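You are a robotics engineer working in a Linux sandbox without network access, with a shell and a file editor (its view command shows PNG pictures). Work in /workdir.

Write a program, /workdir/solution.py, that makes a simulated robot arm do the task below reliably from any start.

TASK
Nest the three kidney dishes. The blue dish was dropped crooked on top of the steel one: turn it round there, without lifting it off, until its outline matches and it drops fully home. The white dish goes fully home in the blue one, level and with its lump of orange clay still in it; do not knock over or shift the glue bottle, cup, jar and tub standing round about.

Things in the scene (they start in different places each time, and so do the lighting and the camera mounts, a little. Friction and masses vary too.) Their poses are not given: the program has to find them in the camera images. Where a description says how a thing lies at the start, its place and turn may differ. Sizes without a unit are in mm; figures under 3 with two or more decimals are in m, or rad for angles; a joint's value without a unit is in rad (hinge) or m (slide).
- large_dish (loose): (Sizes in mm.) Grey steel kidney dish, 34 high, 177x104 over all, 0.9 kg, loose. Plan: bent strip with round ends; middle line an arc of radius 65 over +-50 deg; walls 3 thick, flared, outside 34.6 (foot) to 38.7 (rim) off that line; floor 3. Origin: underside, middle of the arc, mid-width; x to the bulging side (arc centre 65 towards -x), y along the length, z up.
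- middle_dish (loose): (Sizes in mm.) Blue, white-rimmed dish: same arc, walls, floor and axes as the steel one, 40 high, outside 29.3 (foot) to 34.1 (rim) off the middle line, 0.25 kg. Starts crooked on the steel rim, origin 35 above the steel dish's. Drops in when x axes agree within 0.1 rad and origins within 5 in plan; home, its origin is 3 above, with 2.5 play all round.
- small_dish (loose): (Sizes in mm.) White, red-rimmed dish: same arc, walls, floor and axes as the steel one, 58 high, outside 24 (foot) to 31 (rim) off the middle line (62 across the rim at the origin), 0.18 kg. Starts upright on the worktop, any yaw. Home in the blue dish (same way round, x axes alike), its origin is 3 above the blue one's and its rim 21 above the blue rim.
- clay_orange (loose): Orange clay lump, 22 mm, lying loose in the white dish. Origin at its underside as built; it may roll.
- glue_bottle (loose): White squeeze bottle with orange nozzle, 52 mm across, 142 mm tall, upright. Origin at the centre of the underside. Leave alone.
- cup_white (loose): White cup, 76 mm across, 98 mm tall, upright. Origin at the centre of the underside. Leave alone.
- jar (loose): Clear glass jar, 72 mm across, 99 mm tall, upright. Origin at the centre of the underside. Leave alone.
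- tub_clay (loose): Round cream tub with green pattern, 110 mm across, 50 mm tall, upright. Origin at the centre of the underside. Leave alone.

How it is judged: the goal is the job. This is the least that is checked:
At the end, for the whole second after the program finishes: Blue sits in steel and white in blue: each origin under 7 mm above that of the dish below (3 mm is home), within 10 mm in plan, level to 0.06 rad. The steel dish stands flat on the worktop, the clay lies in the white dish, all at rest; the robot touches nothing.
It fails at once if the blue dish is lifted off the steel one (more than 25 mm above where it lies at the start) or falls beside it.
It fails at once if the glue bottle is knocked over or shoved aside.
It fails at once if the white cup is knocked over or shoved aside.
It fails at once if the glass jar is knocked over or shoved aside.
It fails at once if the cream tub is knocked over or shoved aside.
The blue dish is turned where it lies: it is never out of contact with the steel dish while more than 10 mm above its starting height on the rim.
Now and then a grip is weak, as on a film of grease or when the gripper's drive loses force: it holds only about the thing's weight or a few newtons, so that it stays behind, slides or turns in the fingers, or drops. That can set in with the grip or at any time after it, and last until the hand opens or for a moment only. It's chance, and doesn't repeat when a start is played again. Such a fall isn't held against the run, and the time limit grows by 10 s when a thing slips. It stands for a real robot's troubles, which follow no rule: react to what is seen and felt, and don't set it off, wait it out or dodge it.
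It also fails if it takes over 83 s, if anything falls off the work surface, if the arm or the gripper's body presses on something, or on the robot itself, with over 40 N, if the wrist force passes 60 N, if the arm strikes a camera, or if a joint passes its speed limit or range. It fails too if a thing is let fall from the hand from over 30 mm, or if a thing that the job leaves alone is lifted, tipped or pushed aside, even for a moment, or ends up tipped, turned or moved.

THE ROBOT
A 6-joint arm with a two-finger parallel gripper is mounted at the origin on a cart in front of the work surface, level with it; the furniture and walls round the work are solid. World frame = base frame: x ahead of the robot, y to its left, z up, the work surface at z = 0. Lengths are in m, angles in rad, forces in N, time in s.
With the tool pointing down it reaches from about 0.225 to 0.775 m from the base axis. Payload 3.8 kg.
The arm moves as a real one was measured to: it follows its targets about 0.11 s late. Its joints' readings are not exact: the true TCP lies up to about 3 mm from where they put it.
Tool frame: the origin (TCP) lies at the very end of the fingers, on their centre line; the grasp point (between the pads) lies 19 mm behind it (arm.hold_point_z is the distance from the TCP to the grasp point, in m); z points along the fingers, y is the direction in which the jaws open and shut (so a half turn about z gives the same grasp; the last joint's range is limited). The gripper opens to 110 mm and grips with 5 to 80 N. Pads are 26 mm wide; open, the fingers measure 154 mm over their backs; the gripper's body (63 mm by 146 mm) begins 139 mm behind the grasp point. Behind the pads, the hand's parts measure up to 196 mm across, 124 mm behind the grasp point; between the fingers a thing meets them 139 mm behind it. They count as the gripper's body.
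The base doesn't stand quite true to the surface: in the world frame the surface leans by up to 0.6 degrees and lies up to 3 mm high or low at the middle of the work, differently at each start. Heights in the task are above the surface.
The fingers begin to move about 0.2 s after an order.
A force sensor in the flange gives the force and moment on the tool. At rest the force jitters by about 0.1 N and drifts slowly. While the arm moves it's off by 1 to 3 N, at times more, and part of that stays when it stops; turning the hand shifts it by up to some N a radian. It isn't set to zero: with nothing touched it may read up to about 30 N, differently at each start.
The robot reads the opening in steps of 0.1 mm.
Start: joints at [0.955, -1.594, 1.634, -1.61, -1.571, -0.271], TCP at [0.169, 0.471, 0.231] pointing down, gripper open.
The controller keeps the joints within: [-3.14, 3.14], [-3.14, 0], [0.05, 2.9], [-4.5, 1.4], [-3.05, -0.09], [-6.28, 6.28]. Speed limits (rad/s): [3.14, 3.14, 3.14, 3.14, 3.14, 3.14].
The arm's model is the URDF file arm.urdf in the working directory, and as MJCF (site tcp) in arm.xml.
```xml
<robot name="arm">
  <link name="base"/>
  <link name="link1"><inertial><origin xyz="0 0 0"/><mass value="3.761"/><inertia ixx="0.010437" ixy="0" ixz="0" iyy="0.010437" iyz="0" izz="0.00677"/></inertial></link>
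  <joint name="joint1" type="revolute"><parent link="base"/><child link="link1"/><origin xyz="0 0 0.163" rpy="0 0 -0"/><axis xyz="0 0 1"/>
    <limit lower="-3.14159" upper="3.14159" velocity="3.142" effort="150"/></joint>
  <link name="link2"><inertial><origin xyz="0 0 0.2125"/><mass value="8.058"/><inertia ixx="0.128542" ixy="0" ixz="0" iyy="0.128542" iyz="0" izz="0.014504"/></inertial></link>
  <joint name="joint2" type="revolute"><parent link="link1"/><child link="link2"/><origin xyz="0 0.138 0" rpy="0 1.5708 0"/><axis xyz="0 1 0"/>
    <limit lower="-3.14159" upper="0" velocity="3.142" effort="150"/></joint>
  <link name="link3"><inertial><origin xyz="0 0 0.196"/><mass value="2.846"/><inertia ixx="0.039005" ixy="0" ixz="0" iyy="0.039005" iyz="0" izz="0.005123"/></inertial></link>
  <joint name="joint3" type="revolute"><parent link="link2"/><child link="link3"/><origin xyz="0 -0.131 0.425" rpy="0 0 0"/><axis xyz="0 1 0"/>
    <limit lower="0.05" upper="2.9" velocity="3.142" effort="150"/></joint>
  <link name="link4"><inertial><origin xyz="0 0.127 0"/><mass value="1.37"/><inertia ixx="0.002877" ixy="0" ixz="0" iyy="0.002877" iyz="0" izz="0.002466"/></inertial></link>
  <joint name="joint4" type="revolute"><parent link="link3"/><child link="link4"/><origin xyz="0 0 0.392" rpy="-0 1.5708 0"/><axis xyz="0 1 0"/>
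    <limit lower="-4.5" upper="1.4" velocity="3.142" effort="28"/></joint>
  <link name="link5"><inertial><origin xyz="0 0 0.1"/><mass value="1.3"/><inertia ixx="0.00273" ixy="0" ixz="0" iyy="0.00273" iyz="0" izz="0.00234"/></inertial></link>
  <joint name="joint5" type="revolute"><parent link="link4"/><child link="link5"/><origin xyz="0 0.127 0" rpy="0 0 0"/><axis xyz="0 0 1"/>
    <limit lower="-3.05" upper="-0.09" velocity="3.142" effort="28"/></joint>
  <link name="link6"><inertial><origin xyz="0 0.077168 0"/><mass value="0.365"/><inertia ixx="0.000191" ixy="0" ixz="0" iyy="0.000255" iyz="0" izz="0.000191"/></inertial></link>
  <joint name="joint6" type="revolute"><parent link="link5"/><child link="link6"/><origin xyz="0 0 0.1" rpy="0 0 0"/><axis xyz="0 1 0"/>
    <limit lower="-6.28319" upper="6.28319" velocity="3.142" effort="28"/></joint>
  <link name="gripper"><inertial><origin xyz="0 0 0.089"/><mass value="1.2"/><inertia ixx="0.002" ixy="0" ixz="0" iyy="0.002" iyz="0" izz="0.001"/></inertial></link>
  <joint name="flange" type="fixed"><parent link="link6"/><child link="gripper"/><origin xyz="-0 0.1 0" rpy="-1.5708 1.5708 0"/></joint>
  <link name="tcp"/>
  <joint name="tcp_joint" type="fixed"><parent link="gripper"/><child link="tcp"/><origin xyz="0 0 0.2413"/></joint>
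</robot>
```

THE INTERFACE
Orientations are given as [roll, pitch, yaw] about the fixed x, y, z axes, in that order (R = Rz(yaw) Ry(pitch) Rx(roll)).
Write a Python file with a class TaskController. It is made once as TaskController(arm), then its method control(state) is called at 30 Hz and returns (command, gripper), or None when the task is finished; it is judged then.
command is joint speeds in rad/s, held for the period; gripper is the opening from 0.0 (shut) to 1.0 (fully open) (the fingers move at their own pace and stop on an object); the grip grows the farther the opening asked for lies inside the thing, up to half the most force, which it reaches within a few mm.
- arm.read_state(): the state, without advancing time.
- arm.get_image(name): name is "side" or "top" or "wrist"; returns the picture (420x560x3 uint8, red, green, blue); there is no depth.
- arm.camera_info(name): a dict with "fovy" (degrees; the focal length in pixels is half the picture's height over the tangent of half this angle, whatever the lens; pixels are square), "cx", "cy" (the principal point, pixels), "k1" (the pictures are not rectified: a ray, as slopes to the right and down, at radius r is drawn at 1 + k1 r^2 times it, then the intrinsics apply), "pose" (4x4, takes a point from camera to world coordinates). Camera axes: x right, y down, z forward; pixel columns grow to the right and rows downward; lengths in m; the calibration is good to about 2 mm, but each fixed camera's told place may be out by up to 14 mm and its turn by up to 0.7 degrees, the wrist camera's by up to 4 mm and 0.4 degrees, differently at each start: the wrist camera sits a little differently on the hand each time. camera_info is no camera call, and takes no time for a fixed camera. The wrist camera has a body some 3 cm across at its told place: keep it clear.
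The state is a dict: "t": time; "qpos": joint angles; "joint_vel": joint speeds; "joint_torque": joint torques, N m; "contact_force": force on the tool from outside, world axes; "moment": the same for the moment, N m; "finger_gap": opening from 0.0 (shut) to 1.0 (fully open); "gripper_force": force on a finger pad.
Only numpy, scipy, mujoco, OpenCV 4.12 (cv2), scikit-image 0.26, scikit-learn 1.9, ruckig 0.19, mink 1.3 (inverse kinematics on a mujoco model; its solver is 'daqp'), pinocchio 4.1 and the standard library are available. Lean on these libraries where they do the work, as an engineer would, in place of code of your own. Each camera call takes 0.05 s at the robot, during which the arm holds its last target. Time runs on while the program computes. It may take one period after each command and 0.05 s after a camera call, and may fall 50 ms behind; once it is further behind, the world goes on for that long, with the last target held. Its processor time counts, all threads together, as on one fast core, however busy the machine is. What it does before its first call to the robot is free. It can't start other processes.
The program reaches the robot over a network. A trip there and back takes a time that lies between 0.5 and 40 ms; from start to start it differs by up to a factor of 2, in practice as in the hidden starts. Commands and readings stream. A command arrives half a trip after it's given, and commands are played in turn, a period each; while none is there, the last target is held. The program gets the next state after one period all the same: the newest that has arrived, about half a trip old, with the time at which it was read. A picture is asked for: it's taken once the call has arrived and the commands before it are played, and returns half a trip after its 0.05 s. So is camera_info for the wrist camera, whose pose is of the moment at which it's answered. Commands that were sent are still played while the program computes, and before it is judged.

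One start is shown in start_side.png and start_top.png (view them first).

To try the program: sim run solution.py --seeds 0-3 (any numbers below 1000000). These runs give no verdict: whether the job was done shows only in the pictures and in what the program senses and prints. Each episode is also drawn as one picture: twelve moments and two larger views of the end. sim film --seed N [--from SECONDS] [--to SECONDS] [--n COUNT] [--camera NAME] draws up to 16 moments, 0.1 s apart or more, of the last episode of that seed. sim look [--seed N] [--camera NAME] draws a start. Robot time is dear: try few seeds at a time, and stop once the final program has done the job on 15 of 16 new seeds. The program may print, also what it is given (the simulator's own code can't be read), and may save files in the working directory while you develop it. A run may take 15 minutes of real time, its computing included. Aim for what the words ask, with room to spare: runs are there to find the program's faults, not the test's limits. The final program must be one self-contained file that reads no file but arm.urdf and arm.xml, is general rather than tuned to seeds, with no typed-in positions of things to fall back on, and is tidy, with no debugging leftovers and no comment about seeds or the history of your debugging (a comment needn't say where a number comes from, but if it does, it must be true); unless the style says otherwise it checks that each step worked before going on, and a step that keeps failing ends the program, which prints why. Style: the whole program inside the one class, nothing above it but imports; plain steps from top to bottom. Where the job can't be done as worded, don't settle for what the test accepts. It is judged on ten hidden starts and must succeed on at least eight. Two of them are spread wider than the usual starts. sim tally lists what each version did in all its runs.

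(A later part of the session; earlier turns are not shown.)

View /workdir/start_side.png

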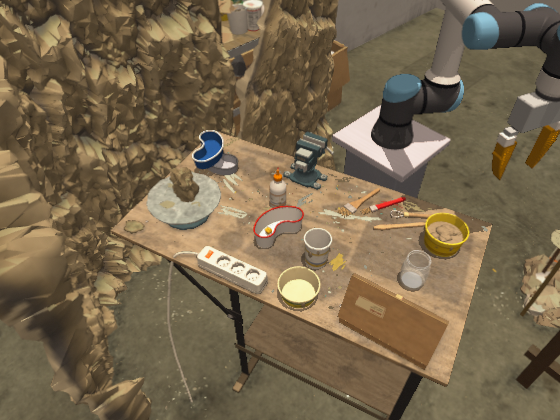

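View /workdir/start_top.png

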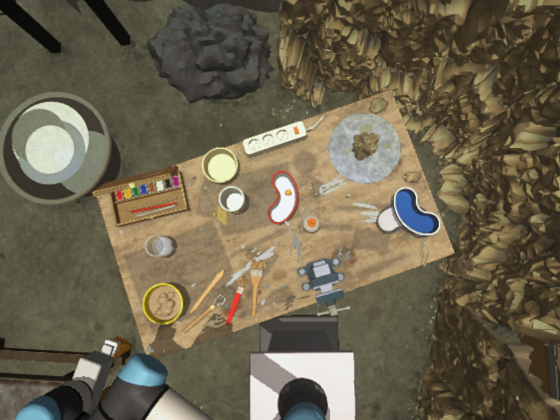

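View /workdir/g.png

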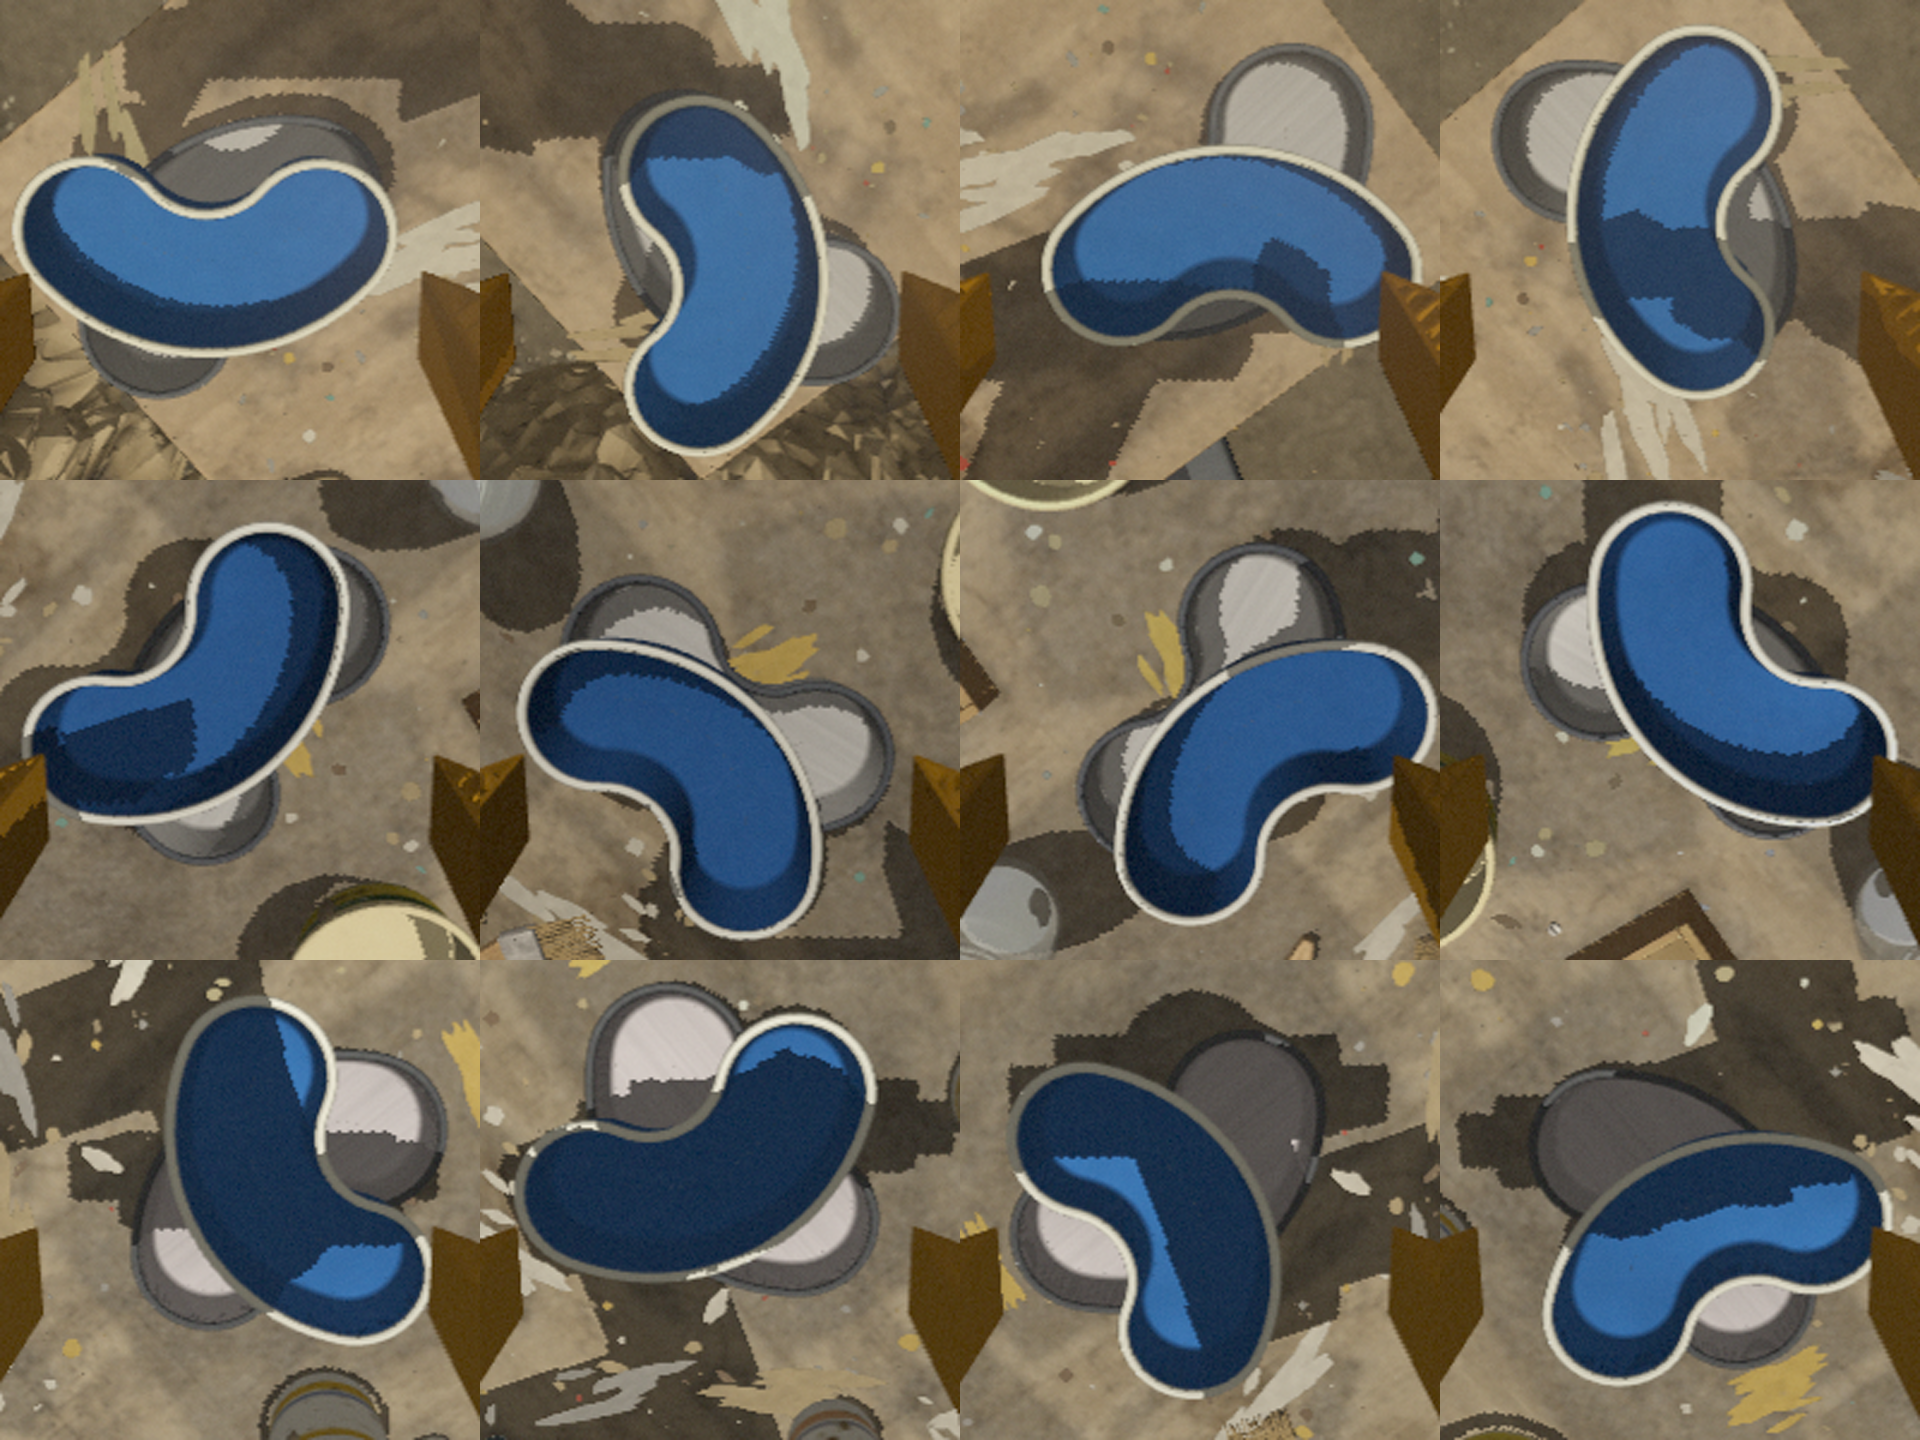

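```bash
cd /workdir; python - <<'E'
import pickle,glob,cv2,numpy as np
rows=[]
for k,f in enumerate(sorted(glob.glob('d/cap*'))):
    B,W,L=pickle.load(open(f,'rb'))
    r=[]
    for l in L[3:7]:
        a=cv2.GaussianBlur(l['im'][115:315,170:370].astype(np.float32),(0,0),.7)+5
        c=np.log(a[...,2])-.5*np.log(a[...,0])-.5*np.log(a[...,1])
        r.append(cv2.applyColorMap(cv2.resize(np.uint8(np.clip((c+.4)*450,0,255)),None,fx=2.2,fy=2.2,interpolation=cv2.INTER_CUBIC),cv2.COLORMAP_TURBO))
    rows.append(np.hstack(r))
cv2.imwrite('g.png',np.vstack(rows))
E
```

View /workdir/g.png

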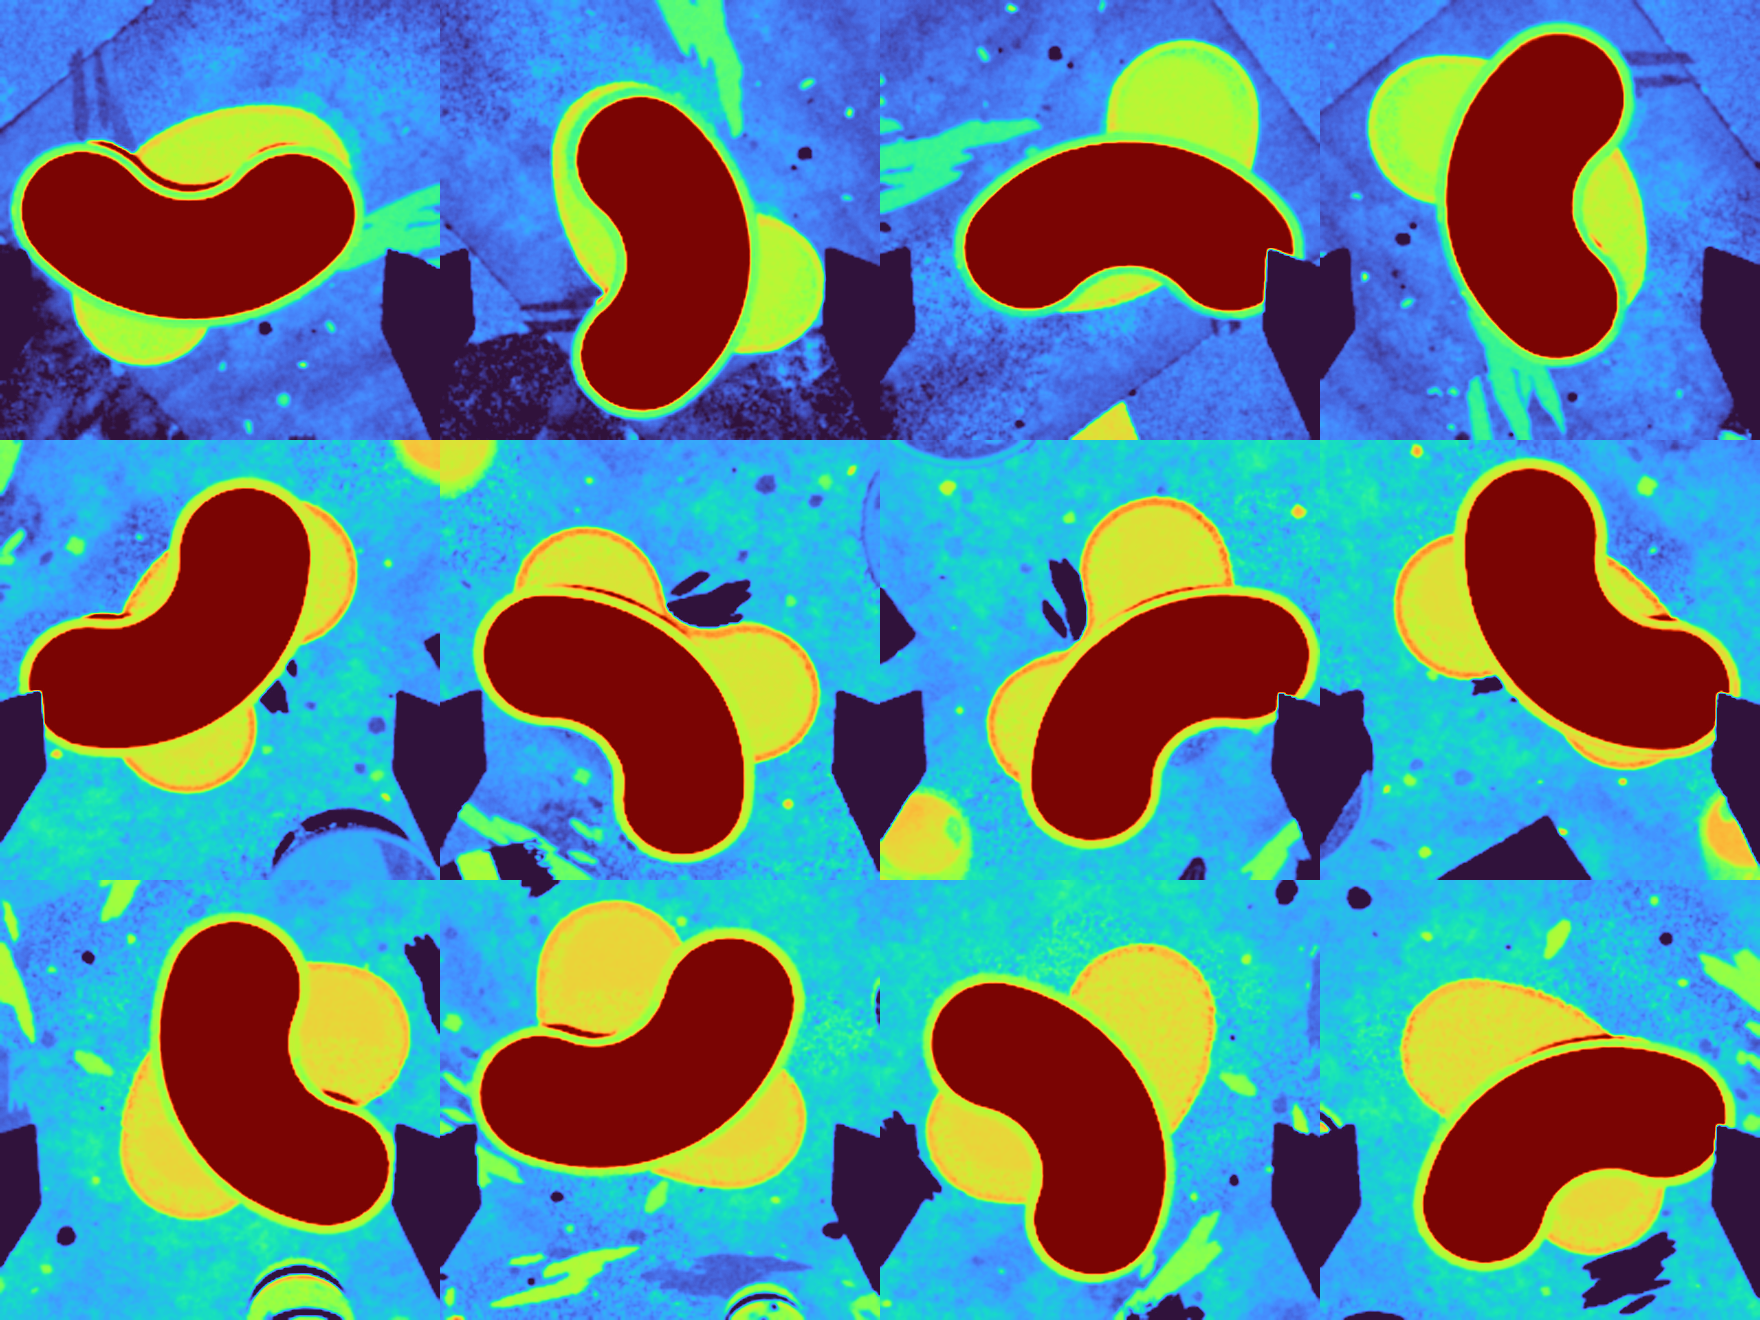

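```bash
cd /workdir; cat > solution.py <<'E'
import cv2
import mink
import mujoco
import numpy as np
import ruckig
from scipy.ndimage import gaussian_filter1d
from scipy.optimize import least_squares
from scipy.spatial.transform import Rotation


class TaskController:
    """Nests three kidney dishes: turns blue home in steel, then sets white in blue.

    Dish poses are 4x4 matrices. Hand poses are [x, y, z, roll, pitch, yaw] with the
    yaw unwrapped. Every step is a generator that yields one joint target per period.
    """

    class Failed(Exception):
        """A step cannot be completed."""

    PERIOD = 1 / 30
    STROKE = 0.110
    ARC_RADIUS, ARC_ANGLE, FLOOR = 0.065, np.radians(50), 0.003
    # Height, and half-widths at the foot, at the rim and at the colour edge that is tracked.
    DISHES = {
        "steel": dict(height=0.034, foot=0.0346, rim=0.0387, edge=0.0390),
        "blue": dict(height=0.040, foot=0.0293, rim=0.0341, edge=0.0305),
        "white": dict(height=0.058, foot=0.0240, rim=0.0310, edge=0.0275),
    }
    EDGE_BELOW_RIM = 0.001
    SAFE_HEIGHT = 0.20
    TRIES = 4
    # Speed limits: (m/s, rad/s).
    FREE, CARRY, SLIDE, CREEP = (0.35, 1.6), (0.25, 1.2), (0.03, 0.6), (0.015, 0.2)

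    def __init__(self, arm):
        self.arm = arm
        model = mujoco.MjModel.from_xml_path("arm.xml")
        self.kinematics = mink.Configuration(model)
        self.tcp_task = mink.FrameTask("tcp", "site", position_cost=1.0, orientation_cost=1.0)
        self.state = self.joints = self.hand = None
        self.opening = self.STROKE
        self.mount_error = np.zeros(6)
        self.steps = self.job()

    def control(self, state):
        self.state = state
        if self.joints is None:
            self.joints = np.array(state["qpos"])
            self.hand = self.hand_vector(self.tcp_pose(self.joints), self.joints[0] - np.pi)
        try:
            target = next(self.steps)
        except StopIteration:
            return None
        except self.Failed as why:
            print(f"Stopped: {why}")
            return None
        speed = np.clip((target - self.joints) / self.PERIOD, -2.7, 2.7)
        self.joints = self.joints + speed * self.PERIOD
        return speed, self.opening / self.STROKE

    def job(self):
        yield None

    # ------------------------------------------------------------------ geometry

    @staticmethod
    def transform(x=0.0, y=0.0, z=0.0, roll=0.0, pitch=0.0, yaw=0.0):
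        pose = np.eye(4)
        pose[:3, :3] = Rotation.from_euler("xyz", [roll, pitch, yaw]).as_matrix()
        pose[:3, 3] = x, y, z
        return pose

    @staticmethod
    def apply(pose, points):
        return points @ pose[:3, :3].T + pose[:3, 3]

    def outline(self, half_width, z):
        """Points round a dish at a distance from its middle line, and their outward normals."""
        arc = np.linspace(-self.ARC_ANGLE, self.ARC_ANGLE, 48, endpoint=False)
        cap = np.linspace(0, np.pi, 28, endpoint=False)
        end = np.full_like(cap, self.ARC_ANGLE)
        along = np.r_[arc, end, -arc[::3], -end]
        facing = np.r_[arc, end + cap, np.pi - arc[::3], np.pi - end + cap]
        middle = np.c_[self.ARC_RADIUS * (np.cos(along) - 1), self.ARC_RADIUS * np.sin(along),
                       np.full_like(along, z)]
        normals = np.c_[np.cos(facing), np.sin(facing), np.zeros_like(facing)]
        return middle + half_width * normals, normals

    # ------------------------------------------------------------------ vision

    def make_view(self, image, info, tcp=None, gap=None):
        """A picture as one colour map per dish; each falls on crossing the dish's edge outwards."""
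        red, green, blue = cv2.split(cv2.GaussianBlur(image.astype(np.float32), (0, 0), 0.6))
        maps = {"steel": np.log((blue + 5) / np.sqrt((red + 5) * (green + 5))),
                "blue": (blue - red) / 255, "white": (green - red) / 255}
        return dict(info=info, tcp=tcp, gap=gap, rgb=(red, green, blue), maps=maps)

    def camera_pose(self, view, mount_error=None):
        if view["tcp"] is None:
            return view["info"]["pose"]
        error = self.mount_error if mount_error is None else mount_error
        return view["info"]["pose"] @ self.transform(*error)

    def project(self, view, points, mount_error=None):
        info, camera = view["info"], self.camera_pose(view, mount_error)
        local = (points - camera[:3, 3]) @ camera[:3, :3]
        slope = local[..., :2] / local[..., 2:]
        slope = slope * (1 + info["k1"] * np.sum(slope ** 2, axis=-1, keepdims=True))
        focal = view["rgb"][0].shape[0] / 2 / np.tan(np.radians(info["fovy"]) / 2)
        return slope * focal + [info["cx"], info["cy"]]

    @staticmethod
    def sample(picture, pixels):
        return cv2.remap(picture, pixels.astype(np.float32), None, cv2.INTER_LINEAR)

    def clear_pixels(self, view, blue=None):
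        """1 where neither the fingers nor the blue dish (if its pose is given) are in the way."""
        clear = np.ones_like(view["rgb"][0])
        if view["tcp"] is not None:
            for side in (-1, 1):
                corners = np.array([[x, side * (view["gap"] / 2 + y), z]
                                    for z, back in ((0.004, 0.016), (-0.12, 0.05))
                                    for x in (-0.018, 0.018) for y in (-0.003, back)])
                pixels = self.project(view, self.apply(view["tcp"], corners))
                cv2.fillConvexPoly(clear, cv2.convexHull(np.int32(pixels)), 0)
        if blue is not None:
            size = self.DISHES["blue"]
            for share in np.linspace(0, 1, 5):
                width = size["foot"] + share * (size["rim"] - size["foot"]) + 0.0025
                ring = self.outline(width, share * size["height"])[0]
                cv2.fillPoly(clear, [np.int32(np.rint(self.project(view, self.apply(blue, ring))))], 0)
        return clear

    def evidence(self, view, name):
        """Positive where a pixel has the colour of the dish (white: of its red rim)."""
        red, green, blue = view["rgb"]
        if name == "blue":
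            return np.clip(6 * (blue - red) / (blue + red + 20), 0, 2) - 1
        if name == "white":
            return np.clip(5 * (red - 1.5 * green) / (red + 20), 0, 1) * (green < 1.5 * blue + 10) - 0.1
        chroma = view["maps"]["steel"]
        return np.clip((chroma - np.median(chroma[:300]) - 0.11) / 0.08, -1, 1)

    def search(self, views, name, centre, span, step, blue=None):
        """Rough pose of a level dish within `span` of `centre`, by matching its shape in plan."""
        size, half = self.DISHES[name], int(0.1 / step)
        offsets = np.arange(-span - 0.1, span + 0.1, step)
        x, y = np.meshgrid(centre[0] + offsets, centre[1] + offsets)
        grid = np.dstack([x, y, np.full_like(x, centre[2] + size["height"])])
        plan = sum(self.sample(np.float32(self.evidence(view, name) * self.clear_pixels(view, blue)),
                               self.project(view, grid)) for view in views)
        ring = self.outline(size["edge"] + (0.002 if name == "white" else 0), 0)[0]
        found = []
        for yaw in np.linspace(-np.pi, np.pi, 60, endpoint=False):
            shape = np.zeros((2 * half + 1, 2 * half + 1), np.float32)
            corners = np.int32(16 * (self.apply(self.transform(yaw=yaw), ring)[:, :2] / step + half))
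            if name == "white":
                cv2.polylines(shape, [corners], True, 1, shift=4)
            else:
                cv2.fillPoly(shape, [corners], 1, shift=4)
            shape = cv2.GaussianBlur(shape / shape.sum(), (0, 0), 1)
            _, score, _, (col, row) = cv2.minMaxLoc(cv2.matchTemplate(plan, shape, cv2.TM_CCORR))
            found.append((score, x[0, col + half], y[row + half, 0], yaw))
        _, best_x, best_y, yaw = max(found)
        return self.transform(best_x, best_y, centre[2], yaw=yaw)

    def find_edges(self, view, name, pose, reach, clear):
        """Model points in sight, the edge pixels found near them, and the edge normals."""
        size = self.DISHES[name]
        points, normals = self.outline(size["edge"], size["height"] - self.EDGE_BELOW_RIM)
        pixels = self.project(view, self.apply(pose, points))
        tangent = np.roll(pixels, -1, axis=0) - np.roll(pixels, 1, axis=0)
        across = tangent[:, ::-1] * [1, -1] / np.linalg.norm(tangent, axis=1, keepdims=True)
        outward = self.project(view, self.apply(pose, points + 0.001 * normals)) - pixels
        across *= np.sign(np.sum(across * outward, axis=1, keepdims=True))
        offsets = np.arange(-reach, reach + 0.1, 0.25)
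        rays = pixels[:, None] + offsets[:, None] * across[:, None]
        fall = -gaussian_filter1d(self.sample(view["maps"][name], rays), 2, order=1, mode="nearest")
        fall *= self.sample(clear, rays) > 0.99
        seen = self.sample(clear, pixels[None])[0] > 0.99
        if name == "steel":
            # Where the outer wall shows, it has the rim's colour and hides the rim's edge.
            foot = self.project(view, self.apply(pose, self.outline(size["foot"], 0)[0]))
            seen &= np.sum((foot - pixels) * across, axis=1) < 0.5
        edges = rays[np.arange(len(rays)), fall.argmax(axis=1)]
        edges[fall.max(axis=1) < 0.004] += 1000 * across[fall.max(axis=1) < 0.004]
        return points[seen], edges[seen], across[seen]

    def fit(self, views, name, guess, blue=None, calibrate=False):
        """Fits a dish's pose to its edges; returns None if the pictures do not bear it out.

        The steel dish keeps the height and tilt of the guess. With `calibrate`, the
        wrist camera's mounting error is estimated as well.
        """
        spread = [0.02, 0.02, 1e-4, 1e-4, 1e-4, 0.3] if name == "steel" else [0.02] * 3 + [0.1, 0.1, 0.3]
        spread = np.array(spread + ([0.002] * 3 + [0.003] * 3 if calibrate else []))
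        clear = [self.clear_pixels(view, blue) for view in views]

        def misses(x, edges):
            change = x * spread
            pose = guess @ self.transform(*change[:6])
            mount = change[6:] if calibrate else None
            return np.concatenate([
                np.sum((self.project(view, self.apply(pose, points), mount) - pixels) * across, axis=1)
                for view, (points, pixels, across) in zip(views, edges)])

        x, pose = np.zeros(len(spread)), guess
        for reach in (6, 4, 3) if name == "steel" else (16, 10, 5, 3):
            edges = [self.find_edges(view, name, pose, reach, mask) for view, mask in zip(views, clear)]
            x = least_squares(lambda x: np.r_[misses(x, edges), x], x, loss="cauchy",
                              f_scale=reach / 3, max_nfev=8).x
            pose = guess @ self.transform(*(x * spread)[:6])
            if calibrate:
                self.mount_error = (x * spread)[6:]
        agree = np.abs(misses(x, edges)) < 1.2
        self.dbg = (agree.sum(), agree.mean().round(2), misses(x, edges)[agree].std().round(2))
        return pose if agree.sum() >= 30 and agree.mean() > 0.6 else None
E
cat > off.py <<'E'
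import pickle,glob,cv2,numpy as np,time
from solution import *
np.set_printoptions(precision=2,suppress=True,linewidth=150)
def vec(T): return np.r_[T[:3,3]*1000,np.degrees(Rotation.from_matrix(T[:3,:3]).as_euler('xyz'))]
rows=[]
for f in sorted(glob.glob('d/cap*')):
    B,W,L=pickle.load(open(f,'rb'))
    c=TaskController(None)
    top=c.make_view(L[0]['im'],L[0]['info'])
    V=[c.make_view(l['im'],l['info'],l['T'],l['st']['finger_gap']*.11) for l in L[3:10]]
    t=time.process_time()
    b=c.search([top],'blue',[.5,0,.034],.45,.004); w=c.search([top],'white',[.5,0,0],.45,.004); print(time.process_time()-t,vec(b),vec(w))
    t=time.process_time()
    b=c.search(V[:4],'blue',b[:3,3],.05,.003); b=c.fit(V[:4],'blue',b,calibrate=True); print('blue',vec(b),c.dbg,c.mount_error*1000,time.process_time()-t)
    for v in V[:4]: print('   ',vec(c.fit([v],'blue',b)),c.dbg)
    base=b@c.transform(z=-.034)
    s=c.search(V[:4],'steel',base[:3,3],.05,.002,b); r=np.linalg.inv(base)@s
    s=base@c.transform(r[0,3],r[1,3],yaw=np.arctan2(r[1,0],r[0,0])); print(vec(s))
    s=c.fit(V[:4],'steel',s,b); print('steel',vec(s),c.dbg,'rel',vec(np.linalg.inv(s)@b),time.process_time()-t)
    for v in V[:4]:
        r=c.fit([v],'steel',s,b); print('   ',None if r is None else vec(r),c.dbg)
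    w=c.search(V[4:6],'white',w[:3,3],.05,.003); w=c.fit(V[4:6],'white',w); print('white',vec(w),c.dbg)
    for v in V[4:7]: print('   ',vec(c.fit([v],'white',w)),c.dbg)
    for n,p,vs in (('blue',b,V[:4]),('white',w,V[4:6]),('steel',s,V[:4])):
        d=[]
        for v in vs:
            P,E,A=c.find_edges(v,n,p,3,c.clear_pixels(v,b if n=='steel' else None)); d+=list(((E-c.project(v,c.apply(p,P)))*A).sum(1))
        print(n,'median outward px',np.median(d))
    r=[]
    for v,l in zip(V,L[3:10]):
        im=cv2.resize(np.uint8(l['im'][...,::-1]*(.6+.4*c.clear_pixels(v))[...,None]),None,fx=2,fy=2)
        for n,p in (('blue',b),('white',w),('steel',s)):
            for u in c.project(v,c.apply(p,c.outline(c.DISHES[n]['edge'],c.DISHES[n]['height']-.001)[0])): 
                if abs(u).max()<2000: cv2.circle(im,tuple(np.int32(u*2+1)),1,(0,255,0),-1)
        r.append(im[200:700,300:780])
    rows.append(np.hstack([r[0],r[1],r[4],r[6]]))
cv2.imwrite('g.png',np.vstack(rows))
E
OMP_NUM_THREADS=1 python off.py
```

View /workdir/g.png

```text
0.25546258199999994 [ 510. -334.   34.    0.    0.  -18.] [570. 210.   0.   0.   0.  72.]
blue [ 519.02 -357.78   31.15   -0.01    0.67  -20.4 ] (np.int64(457), np.float64(1.0), np.float64(0.19)) [ 0.72 -1.07 -0.24  0.95  0.36 -0.05] 0.19447001499999994
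    [ 518.55 -357.5    31.63    0.08    1.23  -20.35] (np.int64(116), np.float64(1.0), np.float64(0.13))
    [ 518.13 -358.19   29.32   -1.16    1.85  -20.12] (np.int64(119), np.float64(0.99), np.float64(0.15))
    [ 519.66 -357.87   31.77    0.8    -0.28  -20.78] (np.int64(105), np.float64(1.0), np.float64(0.17))
    [ 518.54 -357.21   30.24    0.83    1.84  -20.52] (np.int64(120), np.float64(1.0), np.float64(0.15))
[ 502.65 -359.65   -2.68   -0.46   -0.49 -156.  ]
steel [ 502.65 -361.26   -2.67   -0.46   -0.48 -155.52] (np.int64(196), np.float64(0.95), np.float64(0.28)) rel [-16.05   3.35  33.98   0.     0.   135.12] 0.5050603509999999
    [ 502.58 -361.17   -2.65   -0.46   -0.48 -155.4 ] (np.int64(53), np.float64(0.96), np.float64(0.34))
    [ 502.04 -359.54   -2.64   -0.45   -0.49 -157.21] (np.int64(46), np.float64(0.96), np.float64(0.38))
    [ 502.72 -361.29   -2.67   -0.46   -0.48 -155.46] (np.int64(50), np.float64(1.0), np.float64(0.26))
    [ 502.73 -361.51   -2.67   -0.46   -0.48 -155.43] (np.int64(54), np.float64(1.0), np.float64(0.17))
white [579.97 190.29  -2.28   1.14  -0.15  72.64] (np.int64(239), np.float64(1.0), np.float64(0.24))
    [580.04 189.32  -1.36   0.34   0.37  72.59] (np.int64(120), np.float64(1.0), np.float64(0.16))
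    [580.93 189.24  -0.79   0.23   0.85  72.73] (np.int64(119), np.float64(0.99), np.float64(0.14))
    [581.25 190.09  -0.63   0.22  -0.1   72.66] (np.int64(95), np.float64(1.0), np.float64(0.07))
blue median outward px 0.0
white median outward px 0.24999999999998399
steel median outward px 0.24999999999998332
0.2458721319999999 [554. 238.  34.   0.   0.  24.] [ 594. -266.    0.    0.    0. -156.]
blue [543.5  229.75  28.7    0.31   0.18  21.36] (np.int64(444), np.float64(1.0), np.float64(0.25)) [-2.75 -1.93 -0.31  1.72 -1.28 -0.02] 0.19162782400000022
    [543.01 229.05  27.74  -0.8    1.46  21.4 ] (np.int64(109), np.float64(1.0), np.float64(0.16))
    [543.57 228.92  27.11  -1.97  -0.31  22.48] (np.int64(117), np.float64(1.0), np.float64(0.19))
    [542.78 230.14  27.43   2.38   0.34  20.43] (np.int64(111), np.float64(1.0), np.float64(0.19))
    [542.54 229.94  27.91   1.66   1.66  21.29] (np.int64(109), np.float64(1.0), np.float64(0.15))
[ 539.33  227.88   -5.29   -0.35   -0.09 -144.  ]
steel [ 538.87  227.28   -3.84   -0.35   -0.08 -141.38] (np.int64(212), np.float64(0.98), np.float64(0.43)) rel [ -5.12   0.76  32.55   0.    -0.   162.74] 0.4990694490000003
    [ 538.32  227.62   -3.81   -0.35   -0.08 -141.26] (np.int64(57), np.float64(1.0), np.float64(0.23))
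    [ 539.06  227.81   -3.82   -0.35   -0.08 -141.3 ] (np.int64(52), np.float64(1.0), np.float64(0.37))
    [ 539.65  227.05   -3.83   -0.35   -0.08 -141.39] (np.int64(55), np.float64(0.96), np.float64(0.31))
    [ 538.74  226.52   -3.82   -0.35   -0.08 -141.31] (np.int64(52), np.float64(1.0), np.float64(0.29))
white [ 581.74 -270.17   -7.57   -1.63    0.89 -153.57] (np.int64(240), np.float64(1.0), np.float64(0.26))
    [ 581.48 -271.38   -5.28   -0.74    0.76 -153.68] (np.int64(120), np.float64(1.0), np.float64(0.11))
    [ 582.74 -271.47   -4.51   -0.17    0.35 -153.74] (np.int64(120), np.float64(1.0), np.float64(0.12))
    [ 583.1  -271.35   -3.87   -0.06    0.55 -153.89] (np.int64(100), np.float64(1.0), np.float64(0.12))
blue median outward px 0.0
white median outward px 0.24999999999999847
steel median outward px 0.25000000000000977
0.21256666000000024 [578. 106.  34.   0.   0. -84.] [ 482. -334.    0.    0.    0.    0.]
blue [579.72 116.56  29.15   0.34   0.62 -82.57] (np.int64(456), np.float64(1.0), np.float64(0.22)) [-1.65  0.32  0.03  0.22  0.34  0.32] 0.17382418200000016
    [580.42 116.86  27.64   1.69   1.2  -82.69] (np.int64(109), np.float64(1.0), np.float64(0.15))
    [579.   116.91  28.9   -0.93   1.35 -82.84] (np.int64(116), np.float64(1.0), np.float64(0.17))
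    [578.56 117.39  26.63  -1.86   1.41 -81.71] (np.int64(120), np.float64(1.0), np.float64(0.19))
    [580.41 116.66  28.26   2.01   0.12 -83.16] (np.int64(109), np.float64(1.0), np.float64(0.17))
[ 569.87  118.95   -4.87   -0.54    0.45 -162.  ]
steel [ 569.97  117.24   -2.84   -0.53    0.46 -160.26] (np.int64(232), np.float64(0.95), np.float64(0.41)) rel [-9.2   3.64 31.95 -0.   -0.   77.69] 0.49482347399999993
    [ 569.43  117.32   -2.81   -0.53    0.47 -160.14] (np.int64(63), np.float64(1.0), np.float64(0.22))
    [ 570.14  118.14   -2.8    -0.53    0.46 -160.69] (np.int64(61), np.float64(1.0), np.float64(0.2))
    [ 570.51  116.78   -2.83   -0.53    0.47 -159.92] (np.int64(60), np.float64(1.0), np.float64(0.29))
    [ 570.02  116.84   -2.82   -0.53    0.46 -160.52] (np.int64(58), np.float64(0.92), np.float64(0.3))
white [ 478.36 -324.57   -6.51    1.02    0.32    0.82] (np.int64(240), np.float64(1.0), np.float64(0.19))
    [ 479.13 -325.35   -4.59    0.34   -0.79    1.08] (np.int64(120), np.float64(1.0), np.float64(0.13))
    [ 478.46 -323.89   -6.3     2.28    0.37    0.08] (np.int64(120), np.float64(1.0), np.float64(0.18))
    [ 478.11 -323.63   -6.66    2.53    0.64    0.03] (np.int64(76), np.float64(1.0), np.float64(0.21))
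blue median outward px 0.0
white median outward px 0.0
steel median outward px 0.2500000000000039
```

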